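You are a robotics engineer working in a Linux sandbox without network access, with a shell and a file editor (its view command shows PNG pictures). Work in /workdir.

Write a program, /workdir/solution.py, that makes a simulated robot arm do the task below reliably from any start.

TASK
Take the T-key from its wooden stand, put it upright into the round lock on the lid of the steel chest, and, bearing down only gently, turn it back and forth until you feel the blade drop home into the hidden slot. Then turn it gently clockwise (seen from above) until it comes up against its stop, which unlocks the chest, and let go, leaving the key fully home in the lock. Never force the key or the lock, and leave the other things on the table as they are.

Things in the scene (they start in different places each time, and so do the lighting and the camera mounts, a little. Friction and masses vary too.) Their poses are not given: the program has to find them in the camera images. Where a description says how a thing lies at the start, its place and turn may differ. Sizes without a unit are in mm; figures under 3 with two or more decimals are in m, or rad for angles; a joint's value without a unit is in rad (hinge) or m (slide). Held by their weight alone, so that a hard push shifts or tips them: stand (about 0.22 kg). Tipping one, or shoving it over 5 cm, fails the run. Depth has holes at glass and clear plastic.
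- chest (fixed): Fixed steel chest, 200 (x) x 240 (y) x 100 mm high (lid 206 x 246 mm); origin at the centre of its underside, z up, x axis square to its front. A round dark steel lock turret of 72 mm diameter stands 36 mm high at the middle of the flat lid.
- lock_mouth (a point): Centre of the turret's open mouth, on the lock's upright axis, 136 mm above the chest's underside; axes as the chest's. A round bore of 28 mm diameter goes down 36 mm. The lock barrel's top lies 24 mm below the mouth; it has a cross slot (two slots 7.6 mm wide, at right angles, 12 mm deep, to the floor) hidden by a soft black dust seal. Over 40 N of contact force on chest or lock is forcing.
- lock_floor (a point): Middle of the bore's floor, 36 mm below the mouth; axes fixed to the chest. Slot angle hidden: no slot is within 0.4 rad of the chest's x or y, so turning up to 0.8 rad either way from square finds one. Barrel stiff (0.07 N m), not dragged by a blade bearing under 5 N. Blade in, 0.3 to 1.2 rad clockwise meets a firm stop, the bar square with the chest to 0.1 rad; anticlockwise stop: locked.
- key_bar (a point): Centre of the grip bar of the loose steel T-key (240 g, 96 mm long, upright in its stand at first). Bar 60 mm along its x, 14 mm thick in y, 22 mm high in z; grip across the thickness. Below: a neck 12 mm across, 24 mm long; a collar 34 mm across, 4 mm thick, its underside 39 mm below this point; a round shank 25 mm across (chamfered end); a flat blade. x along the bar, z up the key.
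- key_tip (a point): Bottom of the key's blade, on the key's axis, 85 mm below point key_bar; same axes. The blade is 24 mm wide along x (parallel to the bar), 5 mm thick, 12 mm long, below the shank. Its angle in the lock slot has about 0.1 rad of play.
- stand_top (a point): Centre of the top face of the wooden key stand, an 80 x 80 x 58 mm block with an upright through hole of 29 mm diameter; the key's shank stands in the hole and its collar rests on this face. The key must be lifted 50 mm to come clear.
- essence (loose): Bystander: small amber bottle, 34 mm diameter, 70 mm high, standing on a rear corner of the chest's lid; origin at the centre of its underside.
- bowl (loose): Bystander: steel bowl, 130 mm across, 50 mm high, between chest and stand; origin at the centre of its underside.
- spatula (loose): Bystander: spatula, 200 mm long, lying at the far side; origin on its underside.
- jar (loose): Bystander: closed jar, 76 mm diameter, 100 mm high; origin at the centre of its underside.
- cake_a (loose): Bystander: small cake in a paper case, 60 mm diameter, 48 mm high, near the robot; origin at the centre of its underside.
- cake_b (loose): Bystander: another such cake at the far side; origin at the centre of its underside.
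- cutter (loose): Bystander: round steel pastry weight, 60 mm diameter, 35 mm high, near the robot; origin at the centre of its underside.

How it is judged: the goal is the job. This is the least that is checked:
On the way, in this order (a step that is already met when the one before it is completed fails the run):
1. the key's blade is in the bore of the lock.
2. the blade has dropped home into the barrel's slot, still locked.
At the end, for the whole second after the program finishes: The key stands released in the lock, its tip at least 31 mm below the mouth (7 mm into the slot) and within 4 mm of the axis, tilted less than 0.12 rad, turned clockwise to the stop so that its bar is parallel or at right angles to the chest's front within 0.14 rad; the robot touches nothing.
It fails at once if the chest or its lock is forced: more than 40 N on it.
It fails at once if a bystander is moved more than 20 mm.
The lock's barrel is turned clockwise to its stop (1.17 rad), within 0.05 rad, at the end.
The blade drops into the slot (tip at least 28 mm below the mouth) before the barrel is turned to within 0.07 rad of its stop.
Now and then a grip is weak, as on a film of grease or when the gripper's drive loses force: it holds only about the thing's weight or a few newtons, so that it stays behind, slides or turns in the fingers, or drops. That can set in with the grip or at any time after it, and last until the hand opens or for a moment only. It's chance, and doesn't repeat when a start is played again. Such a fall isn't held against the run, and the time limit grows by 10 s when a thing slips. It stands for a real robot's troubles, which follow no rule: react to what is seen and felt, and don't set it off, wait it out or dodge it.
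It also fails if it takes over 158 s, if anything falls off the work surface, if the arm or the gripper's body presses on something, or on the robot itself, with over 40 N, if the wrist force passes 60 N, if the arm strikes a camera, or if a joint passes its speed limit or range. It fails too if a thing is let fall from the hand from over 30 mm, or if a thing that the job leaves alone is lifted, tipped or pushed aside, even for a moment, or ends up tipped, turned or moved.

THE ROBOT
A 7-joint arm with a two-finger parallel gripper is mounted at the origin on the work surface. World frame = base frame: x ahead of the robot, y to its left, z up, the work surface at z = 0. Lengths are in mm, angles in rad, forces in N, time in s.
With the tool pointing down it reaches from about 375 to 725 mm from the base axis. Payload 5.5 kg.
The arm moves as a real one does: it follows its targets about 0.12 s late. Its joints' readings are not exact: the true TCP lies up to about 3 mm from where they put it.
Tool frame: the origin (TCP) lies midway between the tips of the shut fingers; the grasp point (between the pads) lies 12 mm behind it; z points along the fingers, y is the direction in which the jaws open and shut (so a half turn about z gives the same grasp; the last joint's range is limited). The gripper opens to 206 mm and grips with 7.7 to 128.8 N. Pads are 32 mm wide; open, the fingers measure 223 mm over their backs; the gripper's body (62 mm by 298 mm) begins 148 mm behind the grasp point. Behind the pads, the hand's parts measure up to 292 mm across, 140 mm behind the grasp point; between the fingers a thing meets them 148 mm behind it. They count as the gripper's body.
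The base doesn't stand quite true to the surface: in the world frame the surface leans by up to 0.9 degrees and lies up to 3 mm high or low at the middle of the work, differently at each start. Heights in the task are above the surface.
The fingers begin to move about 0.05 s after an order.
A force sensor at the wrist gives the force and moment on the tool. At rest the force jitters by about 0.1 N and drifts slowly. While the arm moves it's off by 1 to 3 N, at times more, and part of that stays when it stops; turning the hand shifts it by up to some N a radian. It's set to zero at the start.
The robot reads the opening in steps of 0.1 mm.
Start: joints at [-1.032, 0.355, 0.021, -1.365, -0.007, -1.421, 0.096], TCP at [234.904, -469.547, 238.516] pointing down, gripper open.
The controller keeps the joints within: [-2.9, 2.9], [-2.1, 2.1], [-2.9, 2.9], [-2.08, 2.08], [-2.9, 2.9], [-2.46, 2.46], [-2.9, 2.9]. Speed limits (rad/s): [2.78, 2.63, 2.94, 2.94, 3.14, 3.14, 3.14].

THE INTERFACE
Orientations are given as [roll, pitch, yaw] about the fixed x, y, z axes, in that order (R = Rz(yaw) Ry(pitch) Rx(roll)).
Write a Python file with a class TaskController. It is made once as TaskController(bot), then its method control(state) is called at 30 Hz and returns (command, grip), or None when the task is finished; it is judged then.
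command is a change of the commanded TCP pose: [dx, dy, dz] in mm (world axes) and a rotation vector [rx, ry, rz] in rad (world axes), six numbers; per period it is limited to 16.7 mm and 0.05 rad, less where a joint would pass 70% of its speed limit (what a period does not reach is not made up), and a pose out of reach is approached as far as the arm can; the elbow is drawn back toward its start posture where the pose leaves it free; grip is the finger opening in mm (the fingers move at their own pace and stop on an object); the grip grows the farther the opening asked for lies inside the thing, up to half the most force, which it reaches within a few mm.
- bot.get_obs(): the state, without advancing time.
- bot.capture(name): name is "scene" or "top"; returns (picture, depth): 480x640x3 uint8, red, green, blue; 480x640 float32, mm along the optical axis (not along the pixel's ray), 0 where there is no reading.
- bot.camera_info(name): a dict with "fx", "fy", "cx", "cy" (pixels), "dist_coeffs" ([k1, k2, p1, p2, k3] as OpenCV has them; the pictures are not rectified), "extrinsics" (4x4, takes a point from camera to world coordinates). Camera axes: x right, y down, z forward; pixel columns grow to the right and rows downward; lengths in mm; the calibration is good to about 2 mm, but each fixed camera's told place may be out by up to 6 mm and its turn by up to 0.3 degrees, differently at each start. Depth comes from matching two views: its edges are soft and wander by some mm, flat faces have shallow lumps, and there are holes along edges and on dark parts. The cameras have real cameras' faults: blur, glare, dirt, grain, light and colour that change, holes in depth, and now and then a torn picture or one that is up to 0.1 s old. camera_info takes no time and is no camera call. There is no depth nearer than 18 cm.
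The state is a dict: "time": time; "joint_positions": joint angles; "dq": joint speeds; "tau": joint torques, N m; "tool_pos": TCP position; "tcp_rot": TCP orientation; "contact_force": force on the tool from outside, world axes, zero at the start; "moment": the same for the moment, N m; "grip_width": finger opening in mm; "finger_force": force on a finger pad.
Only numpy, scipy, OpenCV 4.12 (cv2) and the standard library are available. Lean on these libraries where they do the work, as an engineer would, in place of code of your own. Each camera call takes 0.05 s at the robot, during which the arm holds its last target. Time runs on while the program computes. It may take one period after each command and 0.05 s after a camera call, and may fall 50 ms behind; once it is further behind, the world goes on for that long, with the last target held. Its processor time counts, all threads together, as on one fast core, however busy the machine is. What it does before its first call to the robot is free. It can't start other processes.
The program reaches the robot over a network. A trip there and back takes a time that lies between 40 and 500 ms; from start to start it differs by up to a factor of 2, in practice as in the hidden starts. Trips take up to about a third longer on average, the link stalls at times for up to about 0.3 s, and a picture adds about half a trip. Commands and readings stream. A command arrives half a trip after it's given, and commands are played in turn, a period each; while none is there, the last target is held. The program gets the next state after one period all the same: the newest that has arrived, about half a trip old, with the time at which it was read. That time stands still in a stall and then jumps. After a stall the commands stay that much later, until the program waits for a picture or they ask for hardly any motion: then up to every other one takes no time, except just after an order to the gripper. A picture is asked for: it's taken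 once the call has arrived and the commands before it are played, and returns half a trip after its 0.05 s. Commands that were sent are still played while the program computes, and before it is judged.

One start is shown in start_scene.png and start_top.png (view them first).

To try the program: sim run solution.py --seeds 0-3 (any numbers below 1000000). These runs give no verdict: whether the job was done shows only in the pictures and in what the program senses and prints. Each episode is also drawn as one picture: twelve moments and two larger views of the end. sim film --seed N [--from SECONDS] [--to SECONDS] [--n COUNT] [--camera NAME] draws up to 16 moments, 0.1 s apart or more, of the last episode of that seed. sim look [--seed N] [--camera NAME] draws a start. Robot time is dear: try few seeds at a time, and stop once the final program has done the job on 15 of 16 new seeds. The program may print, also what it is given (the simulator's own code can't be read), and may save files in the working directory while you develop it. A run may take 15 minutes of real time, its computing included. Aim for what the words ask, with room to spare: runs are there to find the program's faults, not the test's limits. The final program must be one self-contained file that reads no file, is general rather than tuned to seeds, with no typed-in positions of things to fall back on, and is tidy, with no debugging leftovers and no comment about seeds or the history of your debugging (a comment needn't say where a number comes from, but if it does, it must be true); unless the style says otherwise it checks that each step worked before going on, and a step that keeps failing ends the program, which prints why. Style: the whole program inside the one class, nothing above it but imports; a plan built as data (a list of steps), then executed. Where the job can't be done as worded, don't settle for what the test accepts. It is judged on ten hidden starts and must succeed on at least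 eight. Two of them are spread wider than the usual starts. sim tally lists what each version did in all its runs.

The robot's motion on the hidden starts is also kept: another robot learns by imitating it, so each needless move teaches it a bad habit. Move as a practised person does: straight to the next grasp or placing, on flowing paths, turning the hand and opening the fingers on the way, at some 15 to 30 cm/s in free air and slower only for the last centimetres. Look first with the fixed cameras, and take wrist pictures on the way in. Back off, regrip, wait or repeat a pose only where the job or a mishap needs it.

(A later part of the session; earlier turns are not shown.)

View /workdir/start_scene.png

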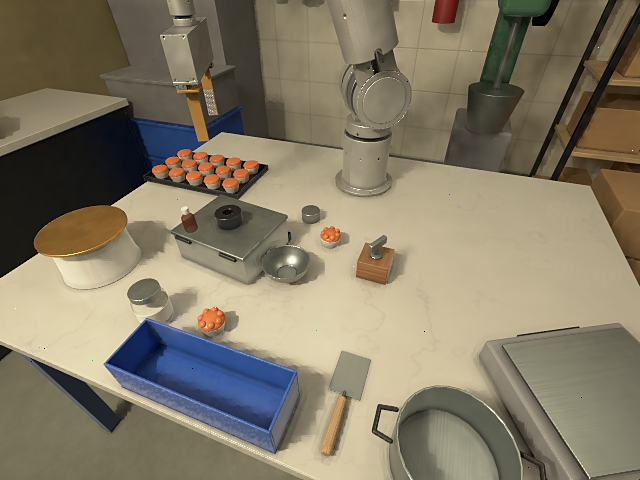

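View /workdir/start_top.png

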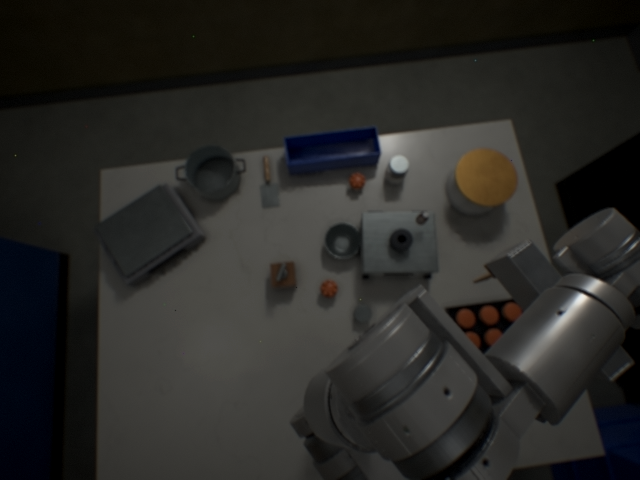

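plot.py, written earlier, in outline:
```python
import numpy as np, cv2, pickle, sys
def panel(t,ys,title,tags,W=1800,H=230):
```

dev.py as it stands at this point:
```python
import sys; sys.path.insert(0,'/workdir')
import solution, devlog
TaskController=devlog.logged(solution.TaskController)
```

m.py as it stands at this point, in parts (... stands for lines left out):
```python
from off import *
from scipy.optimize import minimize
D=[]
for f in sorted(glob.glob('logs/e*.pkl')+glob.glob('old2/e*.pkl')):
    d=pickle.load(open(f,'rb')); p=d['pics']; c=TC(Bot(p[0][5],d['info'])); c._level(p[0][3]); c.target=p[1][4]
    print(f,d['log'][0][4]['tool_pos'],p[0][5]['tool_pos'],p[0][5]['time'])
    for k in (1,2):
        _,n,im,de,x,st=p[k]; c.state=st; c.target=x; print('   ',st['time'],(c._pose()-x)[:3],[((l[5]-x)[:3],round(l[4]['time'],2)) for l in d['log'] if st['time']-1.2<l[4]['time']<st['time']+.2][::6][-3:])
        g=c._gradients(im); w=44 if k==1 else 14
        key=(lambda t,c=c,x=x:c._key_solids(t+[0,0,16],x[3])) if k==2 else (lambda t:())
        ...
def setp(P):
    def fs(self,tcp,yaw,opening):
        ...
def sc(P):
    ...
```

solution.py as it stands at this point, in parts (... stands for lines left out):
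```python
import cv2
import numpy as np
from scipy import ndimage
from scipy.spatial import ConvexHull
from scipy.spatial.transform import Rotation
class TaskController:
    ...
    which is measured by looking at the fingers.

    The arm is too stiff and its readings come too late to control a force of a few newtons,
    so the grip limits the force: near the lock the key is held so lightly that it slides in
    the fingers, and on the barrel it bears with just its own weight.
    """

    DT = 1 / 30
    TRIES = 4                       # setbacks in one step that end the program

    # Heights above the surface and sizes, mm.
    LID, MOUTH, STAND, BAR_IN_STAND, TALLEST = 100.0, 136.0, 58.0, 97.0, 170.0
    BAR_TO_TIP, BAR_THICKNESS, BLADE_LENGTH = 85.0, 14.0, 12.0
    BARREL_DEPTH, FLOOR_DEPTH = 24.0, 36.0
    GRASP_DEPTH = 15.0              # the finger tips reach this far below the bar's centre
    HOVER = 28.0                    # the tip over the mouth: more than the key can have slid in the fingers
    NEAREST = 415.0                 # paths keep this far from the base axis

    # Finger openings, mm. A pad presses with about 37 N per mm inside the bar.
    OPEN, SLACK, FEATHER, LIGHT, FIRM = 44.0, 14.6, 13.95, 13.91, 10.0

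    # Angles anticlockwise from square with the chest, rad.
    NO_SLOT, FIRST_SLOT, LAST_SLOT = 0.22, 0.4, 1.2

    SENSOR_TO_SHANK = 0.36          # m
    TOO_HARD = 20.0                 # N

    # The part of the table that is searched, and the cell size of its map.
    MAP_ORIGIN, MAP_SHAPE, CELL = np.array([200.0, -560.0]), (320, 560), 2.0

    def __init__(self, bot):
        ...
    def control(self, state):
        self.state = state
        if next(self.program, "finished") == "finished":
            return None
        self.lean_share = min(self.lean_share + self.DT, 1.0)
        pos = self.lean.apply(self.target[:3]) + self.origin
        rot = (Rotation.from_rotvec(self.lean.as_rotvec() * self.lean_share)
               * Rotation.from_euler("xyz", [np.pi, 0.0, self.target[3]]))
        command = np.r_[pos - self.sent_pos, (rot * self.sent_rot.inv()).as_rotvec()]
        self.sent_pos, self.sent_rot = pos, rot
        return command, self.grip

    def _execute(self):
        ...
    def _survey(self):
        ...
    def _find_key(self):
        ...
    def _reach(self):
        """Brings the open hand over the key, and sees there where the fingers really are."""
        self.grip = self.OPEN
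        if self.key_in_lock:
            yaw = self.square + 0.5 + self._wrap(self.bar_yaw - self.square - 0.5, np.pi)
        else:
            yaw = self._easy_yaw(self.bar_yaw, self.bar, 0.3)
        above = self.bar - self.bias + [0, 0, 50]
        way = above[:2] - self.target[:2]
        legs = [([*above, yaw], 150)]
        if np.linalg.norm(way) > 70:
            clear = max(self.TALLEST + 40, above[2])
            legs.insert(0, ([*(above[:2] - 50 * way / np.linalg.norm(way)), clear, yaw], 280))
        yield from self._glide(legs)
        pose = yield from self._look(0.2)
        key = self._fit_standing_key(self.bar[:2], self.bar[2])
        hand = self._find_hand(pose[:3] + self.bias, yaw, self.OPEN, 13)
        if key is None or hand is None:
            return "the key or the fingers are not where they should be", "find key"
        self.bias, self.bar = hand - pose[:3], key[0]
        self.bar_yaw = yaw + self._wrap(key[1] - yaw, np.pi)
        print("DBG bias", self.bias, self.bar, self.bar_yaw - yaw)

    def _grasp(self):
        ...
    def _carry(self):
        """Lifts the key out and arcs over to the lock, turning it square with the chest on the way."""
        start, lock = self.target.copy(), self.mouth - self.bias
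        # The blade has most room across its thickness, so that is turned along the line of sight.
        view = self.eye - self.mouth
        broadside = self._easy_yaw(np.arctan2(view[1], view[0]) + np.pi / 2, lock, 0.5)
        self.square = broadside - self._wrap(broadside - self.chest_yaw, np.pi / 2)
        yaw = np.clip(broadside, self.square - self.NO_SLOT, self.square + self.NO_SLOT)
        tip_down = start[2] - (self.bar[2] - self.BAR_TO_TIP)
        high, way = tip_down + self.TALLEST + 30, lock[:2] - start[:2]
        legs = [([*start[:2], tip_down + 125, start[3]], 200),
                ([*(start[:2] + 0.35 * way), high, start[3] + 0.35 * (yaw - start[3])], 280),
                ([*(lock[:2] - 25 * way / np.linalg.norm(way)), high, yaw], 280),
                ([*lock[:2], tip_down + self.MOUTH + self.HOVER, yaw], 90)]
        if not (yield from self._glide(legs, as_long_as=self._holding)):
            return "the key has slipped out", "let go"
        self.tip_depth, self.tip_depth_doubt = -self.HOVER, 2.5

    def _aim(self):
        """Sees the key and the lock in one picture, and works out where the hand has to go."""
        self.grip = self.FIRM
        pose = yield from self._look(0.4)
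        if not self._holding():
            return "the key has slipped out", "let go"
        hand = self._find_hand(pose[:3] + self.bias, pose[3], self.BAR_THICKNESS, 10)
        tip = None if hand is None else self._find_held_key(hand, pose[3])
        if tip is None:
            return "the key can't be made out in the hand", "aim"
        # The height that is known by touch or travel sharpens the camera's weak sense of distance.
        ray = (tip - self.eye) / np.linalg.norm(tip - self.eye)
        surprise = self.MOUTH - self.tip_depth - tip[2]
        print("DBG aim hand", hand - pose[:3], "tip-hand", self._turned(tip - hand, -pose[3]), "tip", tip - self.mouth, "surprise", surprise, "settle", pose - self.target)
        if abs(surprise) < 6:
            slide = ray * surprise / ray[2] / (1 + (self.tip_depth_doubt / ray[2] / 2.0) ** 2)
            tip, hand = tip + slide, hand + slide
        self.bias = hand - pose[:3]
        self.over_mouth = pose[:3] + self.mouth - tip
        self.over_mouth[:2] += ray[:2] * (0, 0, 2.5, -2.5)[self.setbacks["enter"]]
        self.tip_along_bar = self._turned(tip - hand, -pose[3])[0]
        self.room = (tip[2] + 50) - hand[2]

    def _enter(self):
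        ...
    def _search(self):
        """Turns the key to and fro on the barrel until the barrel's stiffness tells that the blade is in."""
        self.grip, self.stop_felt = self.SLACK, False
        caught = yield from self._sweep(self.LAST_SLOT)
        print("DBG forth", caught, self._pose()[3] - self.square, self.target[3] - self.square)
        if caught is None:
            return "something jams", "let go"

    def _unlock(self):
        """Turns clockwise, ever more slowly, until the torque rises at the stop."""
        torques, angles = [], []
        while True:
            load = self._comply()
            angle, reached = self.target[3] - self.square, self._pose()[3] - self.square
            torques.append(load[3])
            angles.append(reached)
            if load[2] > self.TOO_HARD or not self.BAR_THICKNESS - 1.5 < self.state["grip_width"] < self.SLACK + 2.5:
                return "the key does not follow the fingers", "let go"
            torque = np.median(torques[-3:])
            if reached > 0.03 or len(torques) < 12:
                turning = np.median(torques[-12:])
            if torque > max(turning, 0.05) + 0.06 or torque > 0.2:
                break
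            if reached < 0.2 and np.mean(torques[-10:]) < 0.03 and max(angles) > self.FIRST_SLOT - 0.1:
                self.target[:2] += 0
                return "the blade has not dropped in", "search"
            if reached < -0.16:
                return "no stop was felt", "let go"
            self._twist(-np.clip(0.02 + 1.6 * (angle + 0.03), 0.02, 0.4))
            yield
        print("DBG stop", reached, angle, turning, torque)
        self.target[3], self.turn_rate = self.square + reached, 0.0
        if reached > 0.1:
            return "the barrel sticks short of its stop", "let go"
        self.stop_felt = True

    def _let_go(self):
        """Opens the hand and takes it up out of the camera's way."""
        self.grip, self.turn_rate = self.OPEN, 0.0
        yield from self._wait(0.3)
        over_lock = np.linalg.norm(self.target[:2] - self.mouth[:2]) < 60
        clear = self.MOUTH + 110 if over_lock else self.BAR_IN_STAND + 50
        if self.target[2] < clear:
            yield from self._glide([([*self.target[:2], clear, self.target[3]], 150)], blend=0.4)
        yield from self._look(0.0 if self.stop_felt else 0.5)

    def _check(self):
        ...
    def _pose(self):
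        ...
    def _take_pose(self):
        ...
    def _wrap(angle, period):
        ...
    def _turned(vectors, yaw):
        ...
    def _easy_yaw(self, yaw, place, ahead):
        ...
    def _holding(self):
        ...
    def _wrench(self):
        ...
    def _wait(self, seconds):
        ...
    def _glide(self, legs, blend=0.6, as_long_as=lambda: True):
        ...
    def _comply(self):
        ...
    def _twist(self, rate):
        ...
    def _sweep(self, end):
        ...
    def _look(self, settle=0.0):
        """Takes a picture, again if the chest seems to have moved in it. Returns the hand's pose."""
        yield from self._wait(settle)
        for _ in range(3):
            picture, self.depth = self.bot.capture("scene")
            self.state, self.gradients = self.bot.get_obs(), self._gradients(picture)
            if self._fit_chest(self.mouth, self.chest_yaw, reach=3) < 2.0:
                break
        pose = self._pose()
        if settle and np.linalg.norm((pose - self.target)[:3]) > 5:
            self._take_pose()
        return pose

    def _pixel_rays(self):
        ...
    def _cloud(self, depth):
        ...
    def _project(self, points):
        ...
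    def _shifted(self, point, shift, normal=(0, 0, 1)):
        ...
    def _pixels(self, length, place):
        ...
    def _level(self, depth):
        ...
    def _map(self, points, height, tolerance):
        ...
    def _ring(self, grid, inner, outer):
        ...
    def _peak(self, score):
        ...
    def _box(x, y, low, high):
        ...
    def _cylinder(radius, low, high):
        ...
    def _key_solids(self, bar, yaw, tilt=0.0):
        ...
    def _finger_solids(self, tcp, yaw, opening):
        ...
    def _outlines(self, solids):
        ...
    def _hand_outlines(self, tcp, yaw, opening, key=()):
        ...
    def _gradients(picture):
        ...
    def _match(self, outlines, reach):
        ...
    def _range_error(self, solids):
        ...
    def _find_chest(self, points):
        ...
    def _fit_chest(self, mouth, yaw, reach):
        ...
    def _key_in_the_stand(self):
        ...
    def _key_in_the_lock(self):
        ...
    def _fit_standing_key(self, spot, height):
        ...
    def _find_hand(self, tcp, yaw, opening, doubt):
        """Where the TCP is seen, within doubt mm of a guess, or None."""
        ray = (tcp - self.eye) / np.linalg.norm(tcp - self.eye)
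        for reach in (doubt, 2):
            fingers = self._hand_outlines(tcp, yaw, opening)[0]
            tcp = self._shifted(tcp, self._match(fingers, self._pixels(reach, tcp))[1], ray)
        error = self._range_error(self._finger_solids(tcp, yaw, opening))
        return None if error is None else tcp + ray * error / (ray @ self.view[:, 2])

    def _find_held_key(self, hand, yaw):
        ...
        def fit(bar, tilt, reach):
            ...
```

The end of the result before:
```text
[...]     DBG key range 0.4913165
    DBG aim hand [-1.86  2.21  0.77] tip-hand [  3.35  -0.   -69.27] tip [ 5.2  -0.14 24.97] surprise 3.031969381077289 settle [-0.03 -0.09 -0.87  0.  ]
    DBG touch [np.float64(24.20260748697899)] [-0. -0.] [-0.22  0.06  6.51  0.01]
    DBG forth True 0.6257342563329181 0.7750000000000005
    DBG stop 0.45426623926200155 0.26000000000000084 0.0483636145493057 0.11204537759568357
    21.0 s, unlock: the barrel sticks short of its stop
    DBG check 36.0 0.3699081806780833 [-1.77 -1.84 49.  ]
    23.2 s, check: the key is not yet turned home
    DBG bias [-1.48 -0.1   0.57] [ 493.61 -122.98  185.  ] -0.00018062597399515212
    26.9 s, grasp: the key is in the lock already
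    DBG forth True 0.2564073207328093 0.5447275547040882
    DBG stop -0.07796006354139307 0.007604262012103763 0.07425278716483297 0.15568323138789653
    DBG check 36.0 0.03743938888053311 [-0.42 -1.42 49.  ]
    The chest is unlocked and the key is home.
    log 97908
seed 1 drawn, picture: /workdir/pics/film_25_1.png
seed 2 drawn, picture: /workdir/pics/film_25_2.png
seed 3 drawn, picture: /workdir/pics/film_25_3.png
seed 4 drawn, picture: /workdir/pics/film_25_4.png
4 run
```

```bash
cd /workdir; python3 plot.py logs/e85053.pkl 12 60 v.png; python3 plot.py logs/e86559.pkl 10.3 60 v1.png;  python3 plot.py logs/e93752.pkl 12.6 60 v2.png
```

View /workdir/v.png

View /workdir/v1.png

View /workdir/v2.png

View /workdir/pics/film_25_3.png

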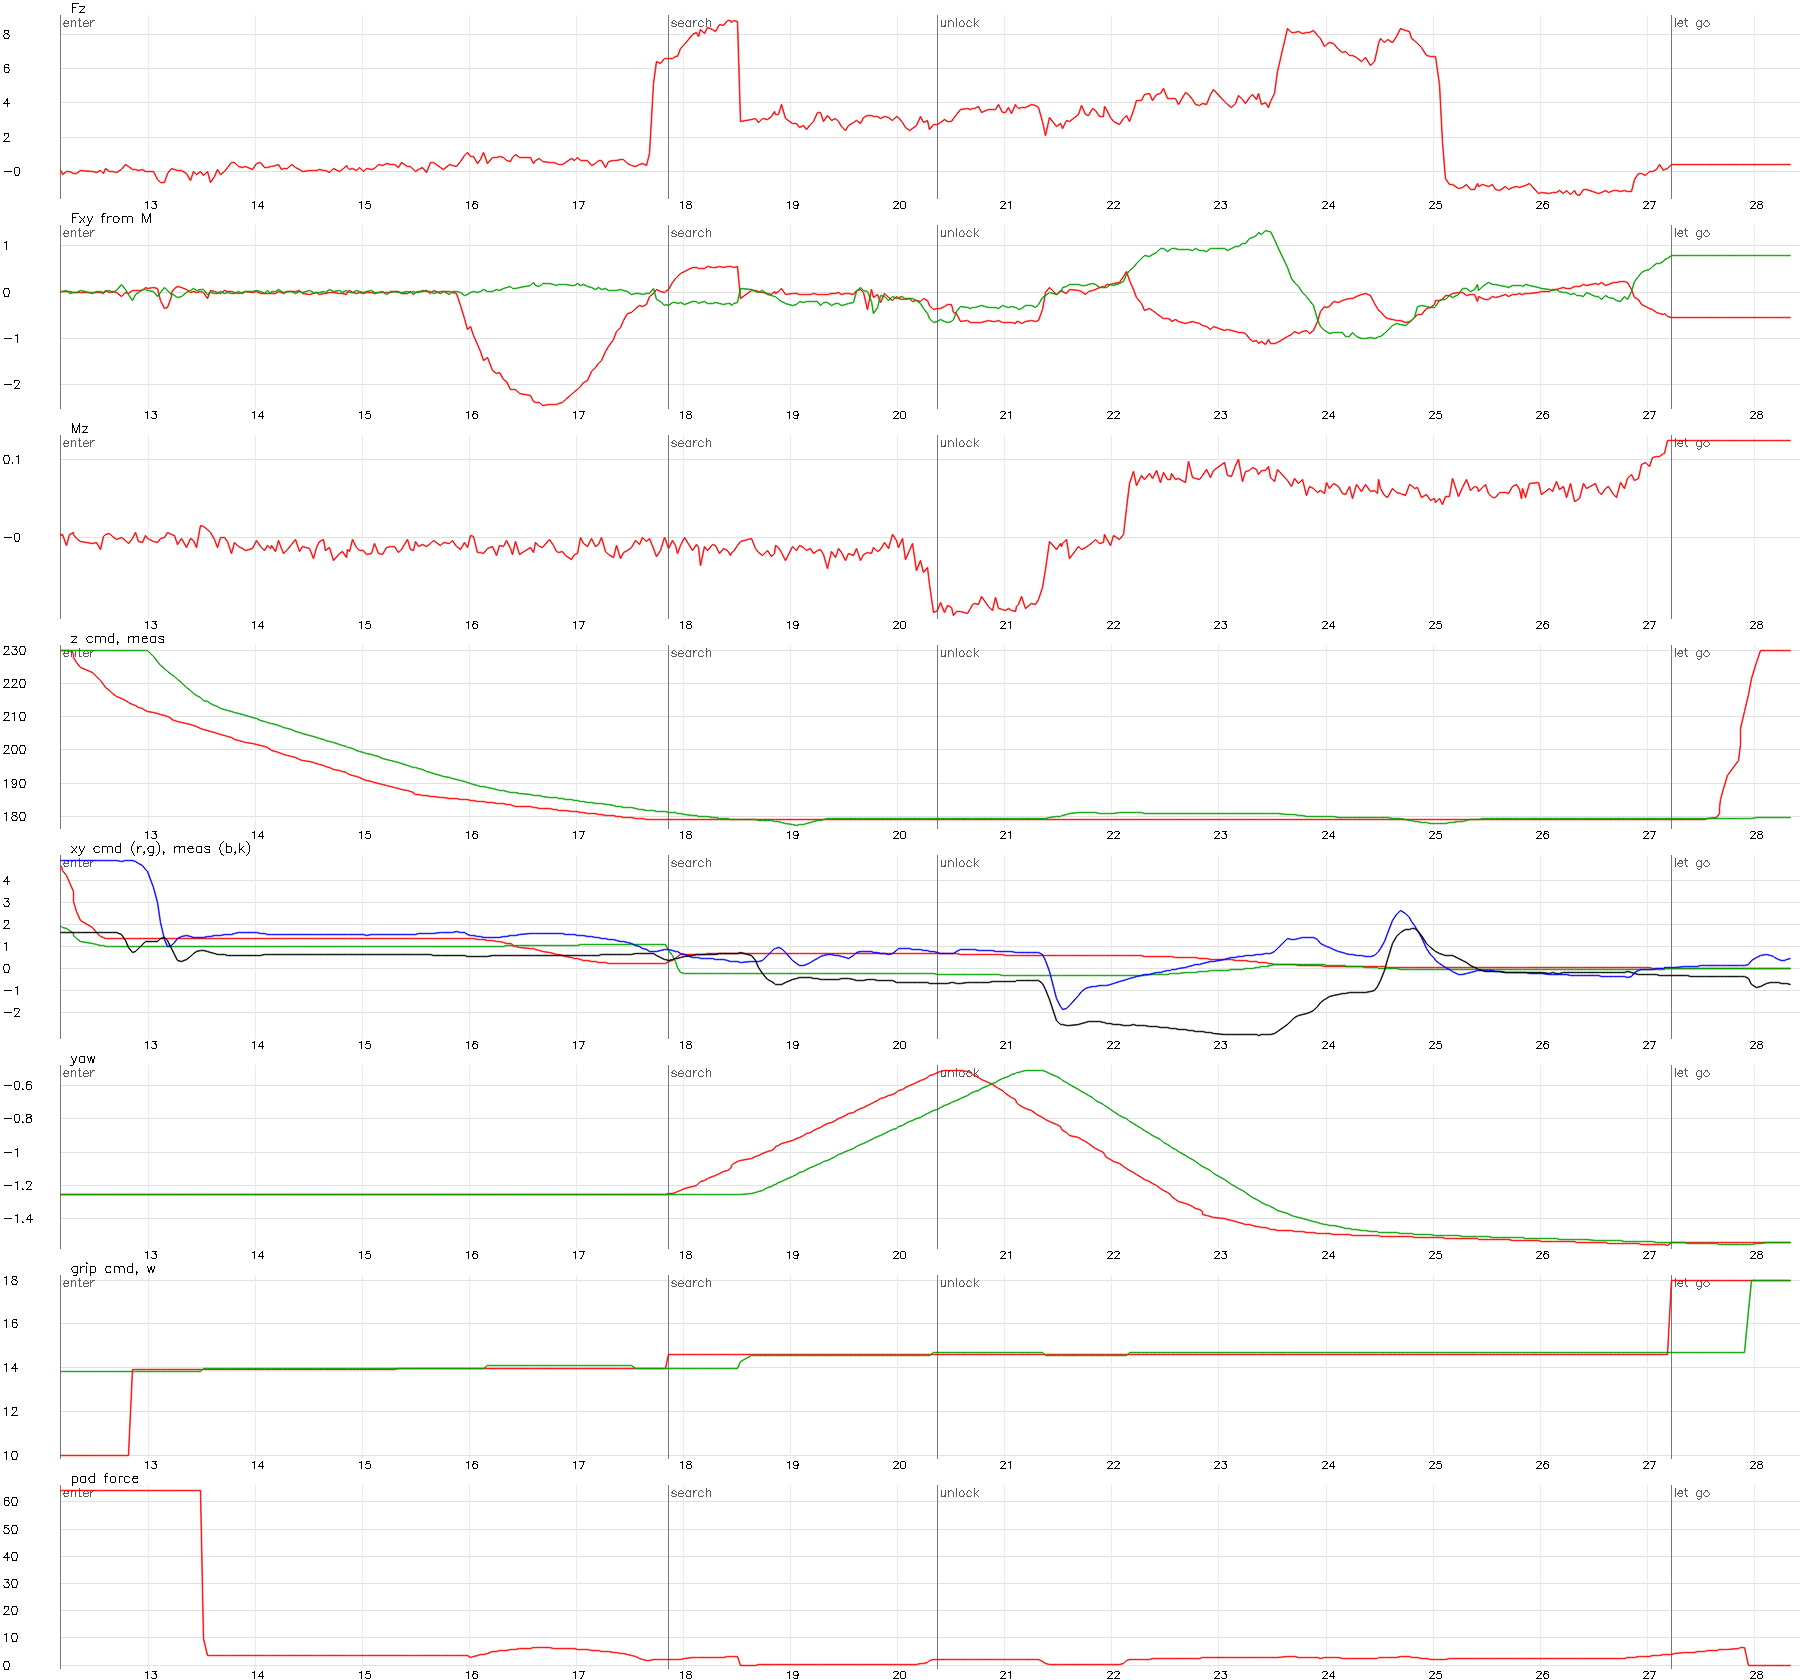

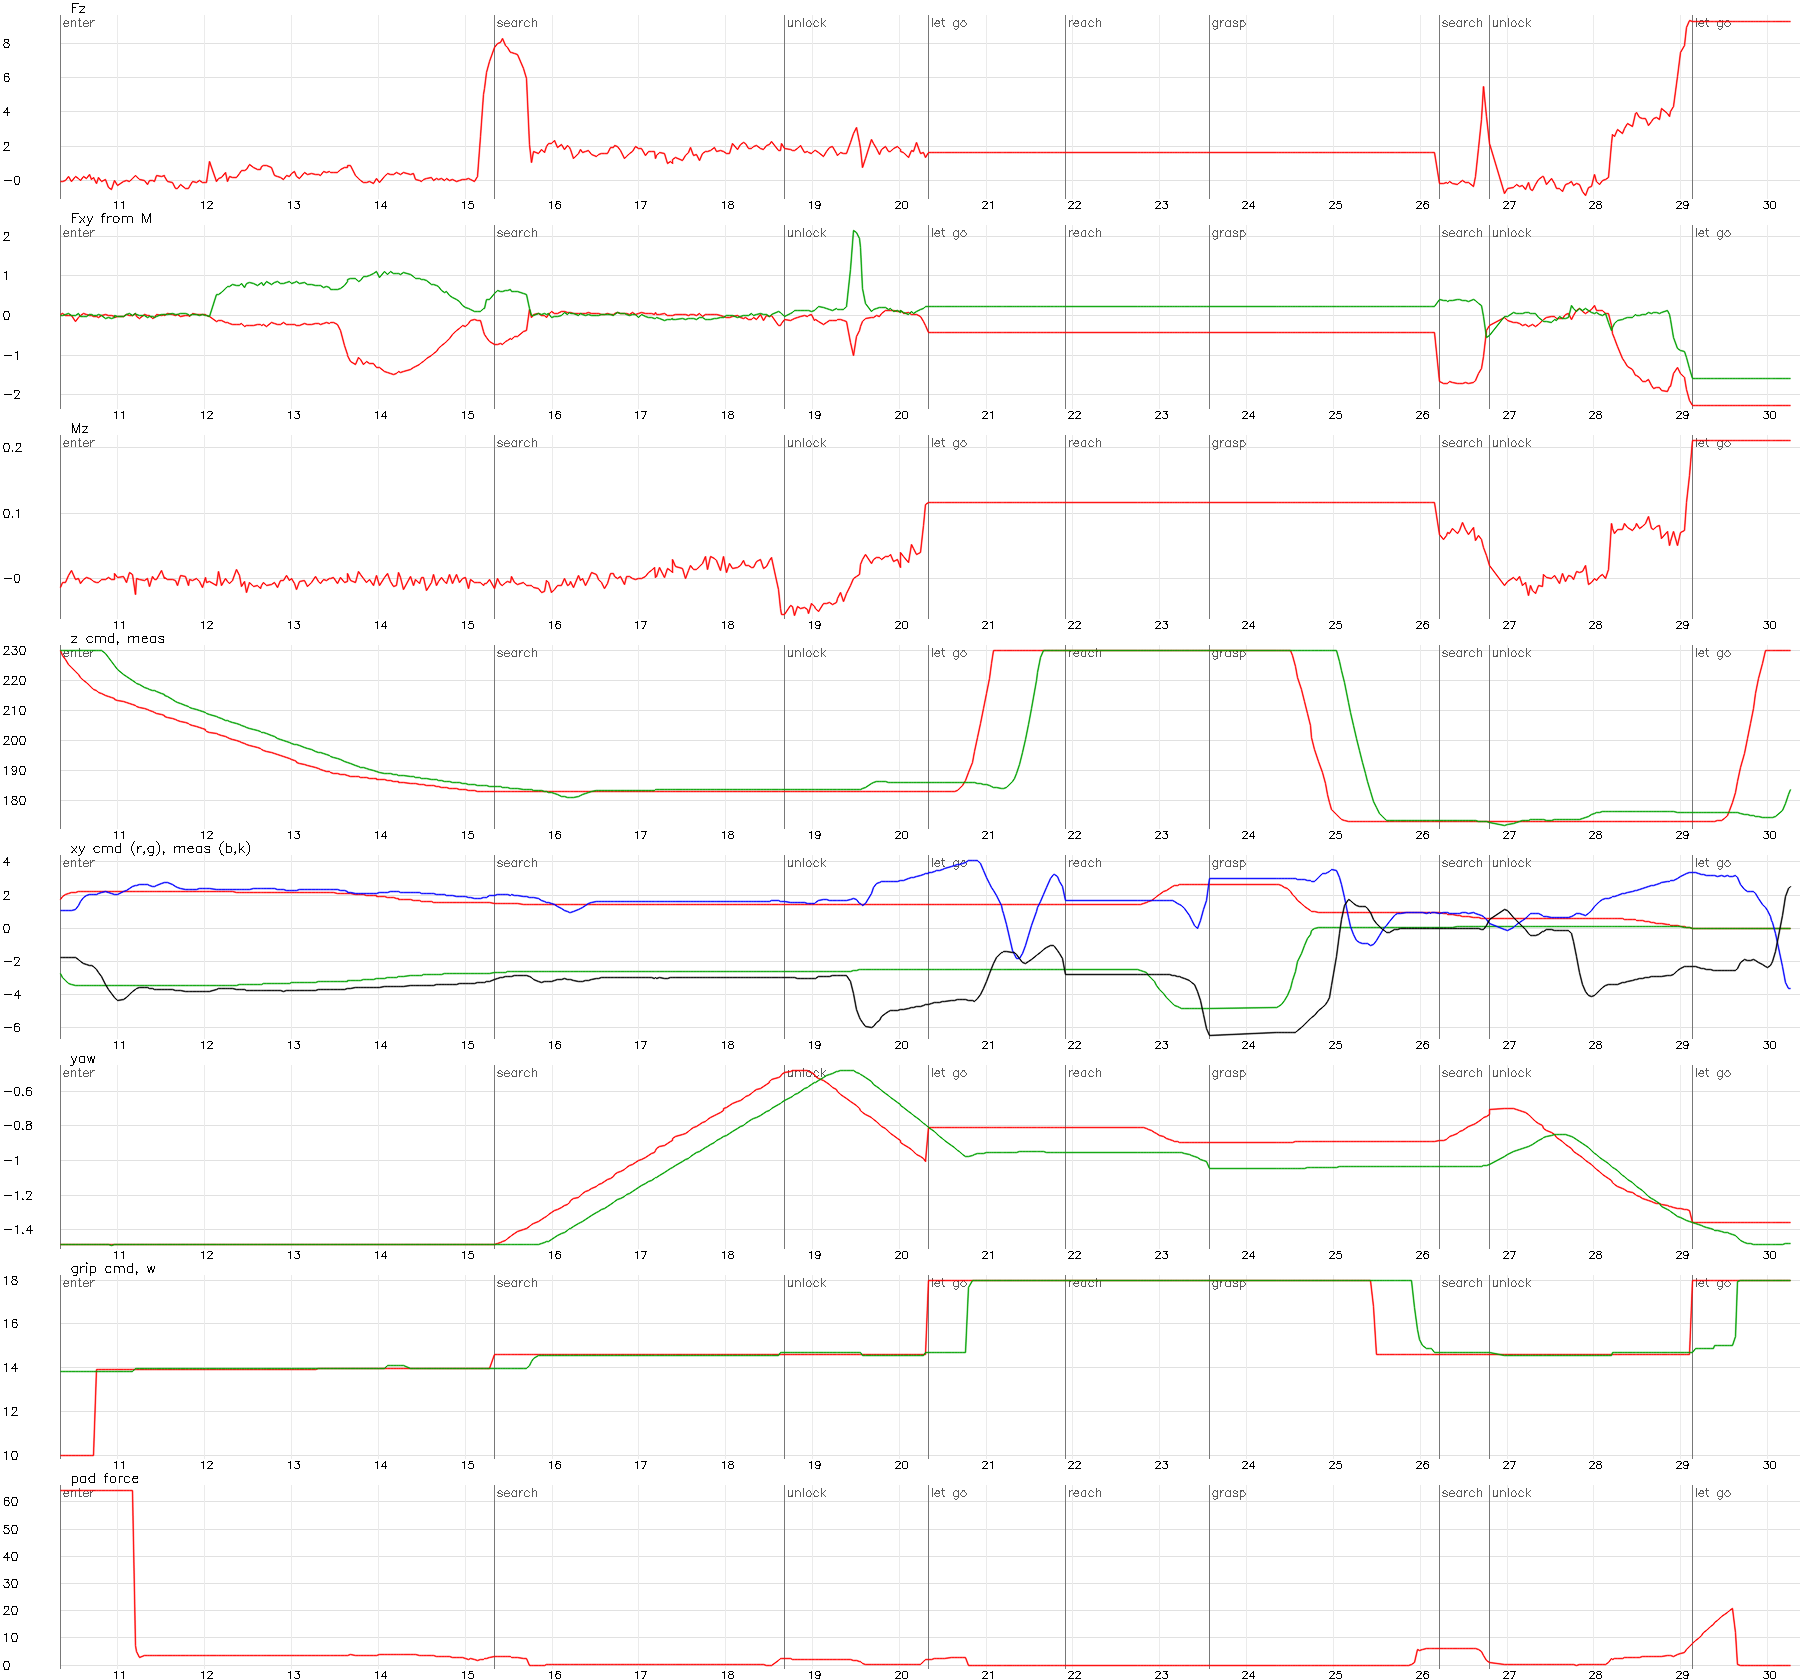

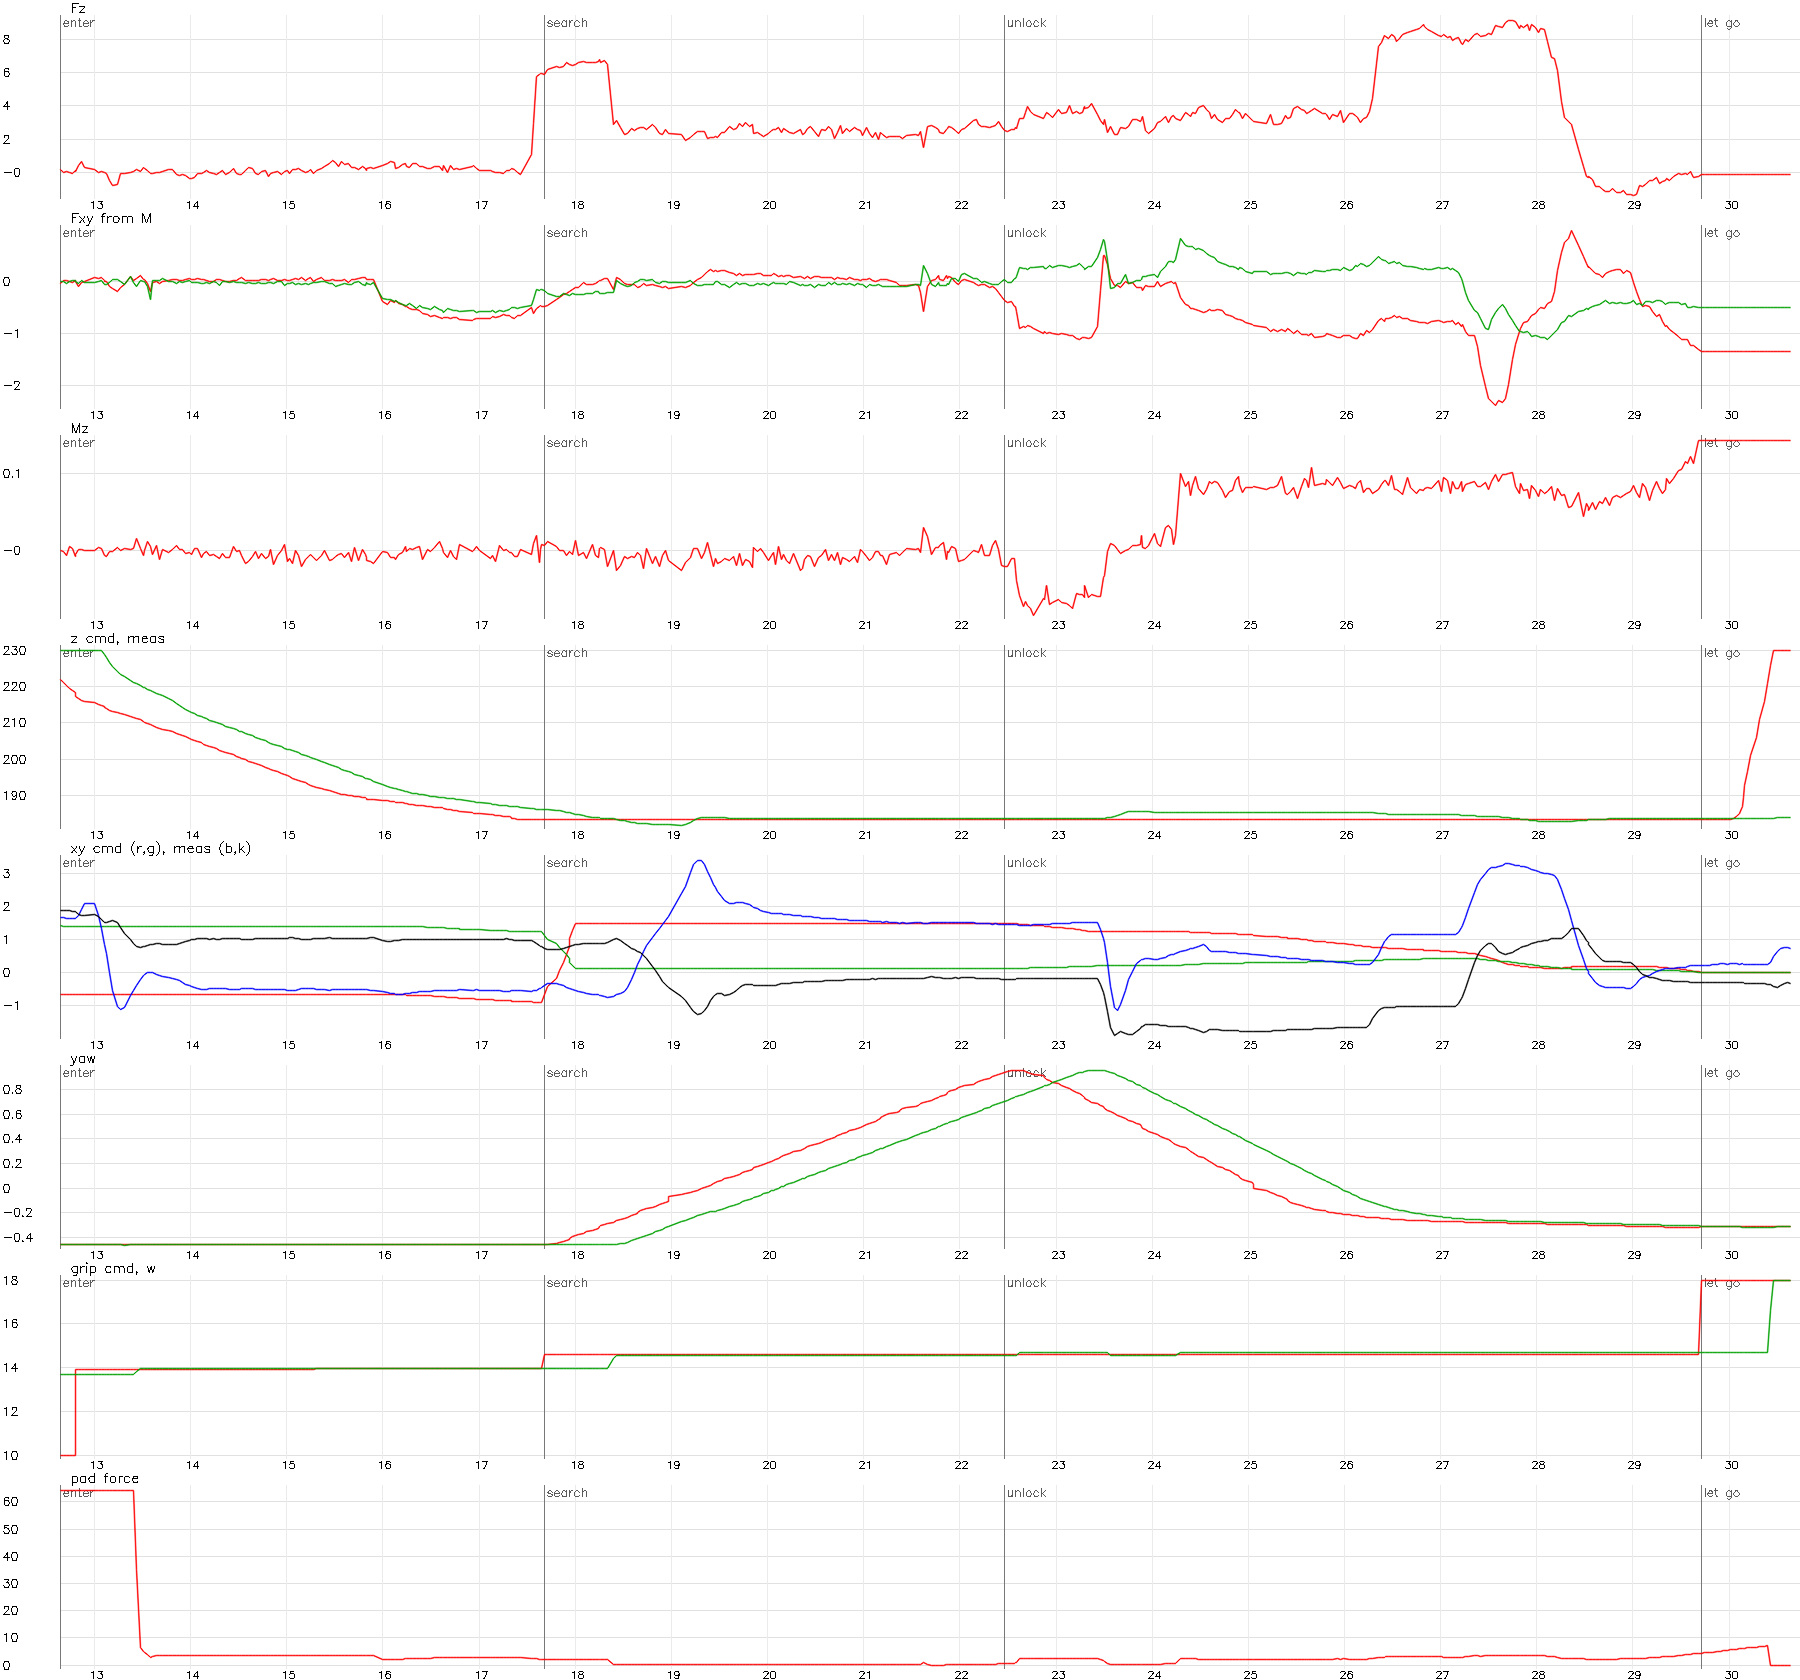

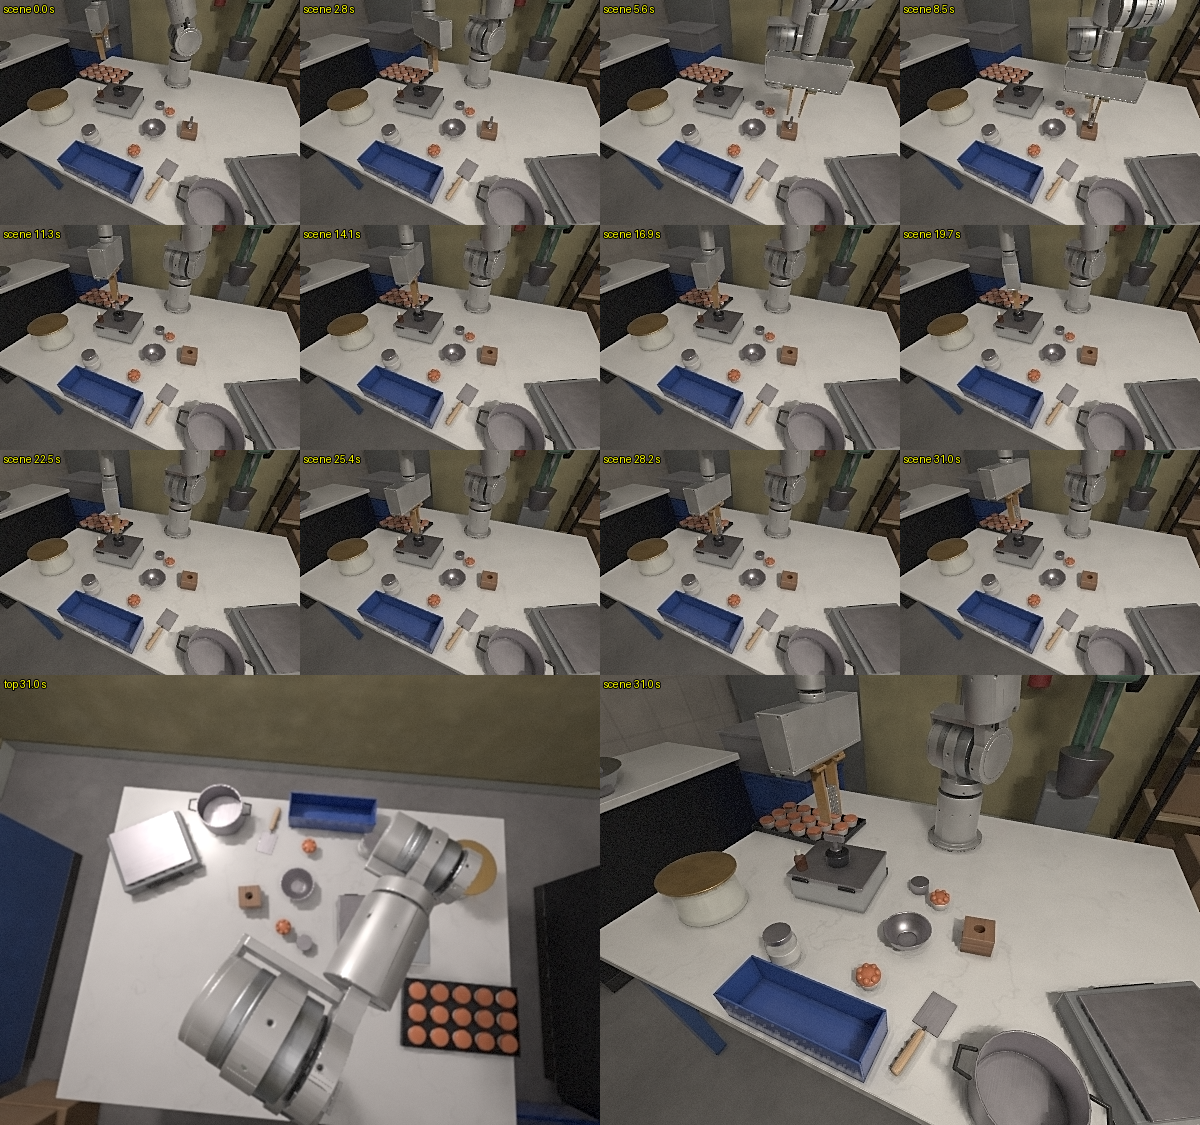

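```bash
cd /workdir; cat > ed.py <<'E'
def sub(*pairs,f='/workdir/solution.py'):
    s=open(f).read()
    for a,b in pairs:
        assert s.count(a)==1,(s.count(a),a)
        s=s.replace(a,b)
    open(f,'w').write(s)
def between(a,b,new,f='/workdir/solution.py'):
    s=open(f).read(); i=s.index(a); j=s.index(b,i) if b else len(s); open(f,'w').write(s[:i]+new+s[j:])
E
python3 - <<'E'
from ed import *
sub(("""        command = np.r_[pos - self.sent_pos, (rot * self.sent_rot.inv()).as_rotvec()]
        self.sent_pos, self.sent_rot = pos, rot
        return command, self.grip
""","""        move, turn = pos - self.sent_pos, (rot * self.sent_rot.inv()).as_rotvec()
        move *= self.MAX_MOVE / max(np.linalg.norm(move), self.MAX_MOVE)
        turn *= self.MAX_TURN / max(np.linalg.norm(turn), self.MAX_TURN)
        self.sent_pos, self.sent_rot = self.sent_pos + move, Rotation.from_rotvec(turn) * self.sent_rot
        return np.r_[move, turn], self.grip
"""),
("    DT = 1 / 30\n","    DT = 1 / 30\n    MAX_MOVE, MAX_TURN = 14.0, 0.042    # per period\n"),
("0.22, 0.4, 1.2\n","0.22, 0.4, 1.26\n"),
("""                ([*lock[:2], tip_down + self.MOUTH + self.HOVER, yaw], 90)]
""","""                ([*lock[:2], hover + 10, yaw], 120),
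                ([*lock[:2], hover, yaw], 22)]
"""),
("high, way = tip_down + self.TALLEST + 30, lock[:2] - start[:2]","high, hover = tip_down + self.TALLEST + 30, tip_down + self.MOUTH + self.HOVER\n        way = lock[:2] - start[:2]"),
("self._look(0.4)","self._look(0.2)"),
("""        if settle and np.linalg.norm((pose - self.target)[:3]) > 5:""","""        if settle and (abs(pose - self.target) > [5, 5, 5, 0.02]).any():"""),
("""        return None if error is None else tcp + ray * error / (ray @ self.view[:, 2])
""","""        if error is None:
            return None
        # Depth errors that the chest shares must not come between the hand and the lock.
        rise = self.MOUTH - self.LID
        error -= self._range_error([self._cylinder(36, -rise, 0) + self.mouth,
                                    self._cylinder(90, -rise - 10, -rise) + self.mouth]) or 0.0
        return tcp + ray * error / (ray @ self.view[:, 2])
"""))
between("    def _unlock(self):","    def _let_go",'''    def _unlock(self):
        """Turns clockwise, ever more slowly, until the torque rises at the stop."""
        torques, pads, turning = [], [], 0.07
        while True:
            load = self._comply()
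            angle, reached = self.target[3] - self.square, self._pose()[3] - self.square
            torques.append(load[3])
            pads.append(self.state["finger_force"])
            if load[2] > self.TOO_HARD or abs(self.state["grip_width"] - self.SLACK) > 2:
                return "the key does not follow the fingers", "let go"
            if reached > 0.03:
                turning = np.median(torques[-15:])
            elif np.median(pads[-20:]) < 1.0:
                return "the blade has not dropped in", "search"
            if np.median(torques[-3:]) > (0.22 if reached > 0.03 else turning + 0.06):
                break
            if reached < -0.16:
                return "no stop was felt", "let go"
            self._twist(-np.clip(0.02 + 1.6 * (angle + 0.04), 0.02, 0.4))
            yield
        print("DBG stop", reached, angle, turning)
        self.target[3] = self.square + reached
        if reached > 0.1:
            return "the barrel sticks short of its stop", "let go"
        self.stop_felt = True

''')
E
cat > summ.py <<'E'
from plot import *
import glob
for f in sorted(glob.glob('logs/e*.pkl')):
    d,a=load(f); fe=np.array([l[6] for l in d['log']]); tag=np.array(a['tag']); S=lambda n,j:(fe[tag==n,j] if (tag==n).any() else np.zeros(1))
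    i=np.where(tag=='let go')[0]; z=d['v'].get('zero',np.zeros(6))
    print(f,'T %.1f'%a['t'][-1],'Fz enter %.1f search med %.1f unlock %.1f'%(S('enter',2).max(),np.median(S('search',2)),S('unlock',2).max()),'side %.1f'%np.hypot(fe[:,0],fe[:,1]).max(),'Mz peak %.2f'%(a['M'][i,2].max()-z[5] if len(i) else 0),'q7 %.2f..%.2f q4 %.2f'%(a['q'][:,6].min(),a['q'][:,6].max(),a['q'][:,3].min()),'carry pad min %.1f'%(a['ff'][tag=='carry'].min() if (tag=='carry').any() else -1),'pics',len(d['pics']))
E
cat > go.sh <<'E'
cd /workdir; mkdir -p all; mv logs/* all/ 2>/dev/null; sim run ${2:-dev.py} --seeds $1 | grep -v drawn | sed -E 's/np.float(64|32)//g; s/([0-9]\.[0-9]{3})[0-9]+/\1/g; s/peaks \(.*\): //'; python3 summ.py
E
bash go.sh 4-11
```

```text
seed 4: ran (28.52 s, 0.62 s of it while the program computed)
  {'wrist_N': 8.0, 'joint_speed': 0.2}
  printed:
    DBG bias [-3.66  0.89  3.41] [434.14 219.4   97.  ] -0.011
    DBG key 1.981 1.981 0.0 [-0.05  0.03 -0.1 ]
    DBG key range 0.741
    DBG aim hand [-1.14  2.1   1.72] tip-hand [  3.55  -0.   -68.65] tip [ 5.6  -0.56 26.48] surprise 1.519 settle [-0.1  -0.19 -1.18  0.  ]
    DBG touch [(22.662)] [0. 0.] [-0.15  0.04  6.32  0.01]
    DBG forth True 0.635 0.785
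    DBG stop -0.079 -0.089 0.115
    DBG check 36.0 -0.017 [-0.06 -1.62 49.  ]
    The chest is unlocked and the key is home.
    log 97908
seed 5: ran (29.03 s, 0.7 s of it while the program computed)
  {'wrist_N': 15.18, 'joint_speed': 0.44}
  printed:
    DBG bias [3.64 1.34 2.4 ] [ 526.72 -220.48   97.  ] -0.034
    DBG key 2.085 2.088 0.0 [-0.    0.01 -0.01]
    DBG key range 2.122
    DBG aim hand [5.22 0.36 3.55] tip-hand [ -0.58   0.   -71.98] tip [ 1.13 -1.58 27.  ] surprise 1.004 settle [-0.59 -1.12 -0.17  0.  ]
    DBG touch [(24.079)] [-0.01  0.  ] [-0.72 -0.01  6.78  0.02]
    DBG forth True 0.749 0.978
    DBG stop -0.077 -0.091 0.080
    DBG check 36.0 0.011 [-0.83 -0.93 49.  ]
    The chest is unlocked and the key is home.
    log 82654
seed 6: ran (31.9 s, 0.67 s of it while the program computed)
  {'wrist_N': 12.95, 'joint_speed': 0.27}
  printed:
    DBG bias [3.41 2.61 4.08] [663.72 280.12  97.  ] 0.005
    DBG key 1.265 1.516 -0.06 [  0.08  -0.5  -27.71]
    DBG key range 1.992
    DBG aim hand [ 7.89  3.85 20.72] tip-hand [ -0.63   0.   -90.6 ] tip [ 4.37  1.91 24.14] surprise 3.857 settle [-0.02  0.05  0.1   0.  ]
    DBG touch [(24.117)] [-0. -0.] [-0.51 -0.26  8.57  0.01]
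    DBG forth True 0.915 1.105
    DBG stop -0.084 -0.097 0.077
    DBG check 36.0 -0.054 [-1.91 -2.67 49.  ]
    The chest is unlocked and the key is home.
    log 84735
seed 7: ran (31.32 s, 0.75 s of it while the program computed)
  {'wrist_N': 5.41, 'joint_speed': 0.15}
  printed:
    DBG bias [-2.54  4.58  1.58] [ 551.47 -168.17   97.  ] -0.008
    DBG key 1.847 1.845 0.0 [ 0.    0.   -0.02]
    DBG key range 1.534
    DBG aim hand [-2.38  2.78  0.74] tip-hand [  0.   0. -70.] tip [ 0.4  -2.24 27.54] surprise 0.463 settle [ 0.24 -0.44  0.37 -0.  ]
    DBG touch [(24.996)] [0. 0.] [-0.41  0.19  6.77  0.  ]
    DBG forth False 1.030 1.234
    DBG stop -0.059 -0.073 0.083
    DBG check 36.0 -0.031 [-0.32 -0.03 49.  ]
    The chest is unlocked and the key is home.
    log 66019
seed 8: ran (32.43 s, 0.52 s of it while the program computed)
  {'wrist_N': 5.31, 'joint_speed': 0.22}
  printed:
    DBG bias [ 4.23  1.55 -2.74] [481.14 253.25  97.  ] 0.013
    DBG key 2.089 2.096 0.0 [-0.    0.01 -0.18]
    DBG key range -0.276
    DBG aim hand [ 6.01  2.53 -0.54] tip-hand [  4.18  -0.   -70.07] tip [ 3.37 -3.18 30.48] surprise -2.479 settle [ 0.17 -0.23  0.35  0.  ]
    DBG touch [(24.231)] [ 0. -0.] [-0.3   0.16  5.71 -0.  ]
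    DBG forth True 0.933 1.155
    DBG stop -0.073 -0.088 0.095
    DBG check 36.0 -0.005 [-2.8  -4.28 49.  ]
    The chest is unlocked and the key is home.
    log 12652
seed 9: ran (29.5 s, 1.0 s of it while the program computed)
  {'wrist_N': 24.83, 'joint_speed': 0.48}
  printed:
    DBG bias [-0.76  5.1   1.12] [ 620.67 -186.62   97.  ] 0.024
    DBG key 1.955 1.961 0.03 [ 0.02 -0.86  0.01]
    DBG key range 1.807
    DBG aim hand [-0.75  4.56  1.93] tip-hand [ -0.92   0.   -69.97] tip [-0.07 -0.08 28.03] surprise -0.030 settle [-0.05 -0.45 -0.81 -0.  ]
    DBG touch [(24.839)] [-0.03  0.  ] [-1.05  0.13 11.32  0.  ]
    DBG forth None -0.145 -0.100
    16.7 s, search: something jams
    DBG check 24.0 -0.178 [-11.28   4.35  61.  ]
    19.7 s, check: the key is not yet turned home
    DBG bias [-0.62  3.85  1.8 ] [534.4  247.27 197.  ] -0.021
    23.6 s, grasp: the key is in the lock already
    DBG forth True -0.114 0.064
    DBG stop 0.009 -0.030 -0.001
    DBG check 36.0 -0.072 [-17.73   1.36  49.  ]
    The chest is unlocked and the key is home.
    log 89984
seed 10: ran (31.39 s, 0.53 s of it while the program computed)
  {'wrist_N': 5.7, 'joint_speed': 0.21}
  printed:
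    DBG bias [-1.89  3.96 -1.89] [442.98 154.78  97.  ] 0.007
    DBG key 1.867 1.878 -0.03 [-0.84  0.39 -0.18]
    DBG key range -0.237
    DBG aim hand [-0.11  4.13 -3.23] tip-hand [ -1.25  -0.   -73.07] tip [ 0.85  0.43 23.99] surprise 4.005 settle [ 0.2  -0.26  0.41  0.  ]
    DBG touch [(24.896)] [-0.56 -0.2 ] [-0.44  0.11  5.26  0.  ]
    DBG forth False 1.083 1.235
    DBG stop -0.066 -0.079 0.092
    DBG check 36.0 0.044 [-0.76 -0.3  49.  ]
    The chest is unlocked and the key is home.
    log 85818
seed 11: ran (32.56 s, 0.57 s of it while the program computed)
  {'wrist_N': 5.85, 'joint_speed': 0.2}
  printed:
    DBG bias [-1.54 -1.97  1.13] [451.93 212.47  97.  ] 0.039
    DBG key 1.904 1.916 0.03 [ 0.9  -0.48  0.29]
    DBG key range 0.396
    DBG aim hand [ 0.41  0.73 -6.42] tip-hand [  5.31  -0.   -64.66] tip [ 6.81 -0.11 26.07] surprise 1.931 settle [ 0.17 -0.32  0.28  0.  ]
    DBG touch [(25.345)] [0. 0.] [-0.1   0.27  6.47  0.01]
    DBG forth False 1.073 1.235
    DBG stop -0.078 -0.090 0.084
    DBG check 36.0 -0.002 [-0.33 -1.28 49.  ]
    The chest is unlocked and the key is home.
    log 67146
8 run
logs/e12652.pkl T 29.8 Fz enter 5.7 search med 2.5 unlock 7.8 side 2.2 Mz peak 0.27 q7 -0.08..1.14 q4 -1.79 carry pad min 64.1 pics 4
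logs/e66019.pkl T 28.7 Fz enter 6.8 search med 2.0 unlock 8.1 side 1.9 Mz peak 0.25 q7 -1.91..0.10 q4 -1.51 carry pad min 64.4 pics 4
logs/e67146.pkl T 30.2 Fz enter 6.5 search med 2.9 unlock 9.1 side 2.2 Mz peak 0.21 q7 -1.24..0.64 q4 -1.81 carry pad min 64.4 pics 4
logs/e82654.pkl T 26.4 Fz enter 6.8 search med 3.2 unlock 9.8 side 1.5 Mz peak 0.24 q7 0.10..2.07 q4 -1.76 carry pad min 64.1 pics 4
logs/e84735.pkl T 29.4 Fz enter 8.6 search med 4.7 unlock 9.2 side 1.5 Mz peak 0.24 q7 0.06..1.24 q4 -1.66 carry pad min 22.7 pics 4
logs/e85818.pkl T 29.1 Fz enter 5.4 search med 1.9 unlock 7.8 side 1.6 Mz peak 0.23 q7 -1.28..0.15 q4 -1.84 carry pad min 18.1 pics 4
logs/e89984.pkl T 27.1 Fz enter 11.3 search med -1.2 unlock 5.3 side 9.2 Mz peak 0.06 q7 -0.11..2.13 q4 -1.43 carry pad min 64.3 pics 7
logs/e97908.pkl T 26.3 Fz enter 6.3 search med 2.3 unlock 10.0 side 3.4 Mz peak 0.26 q7 -0.69..0.93 q4 -1.77 carry pad min 64.4 pics 4
```

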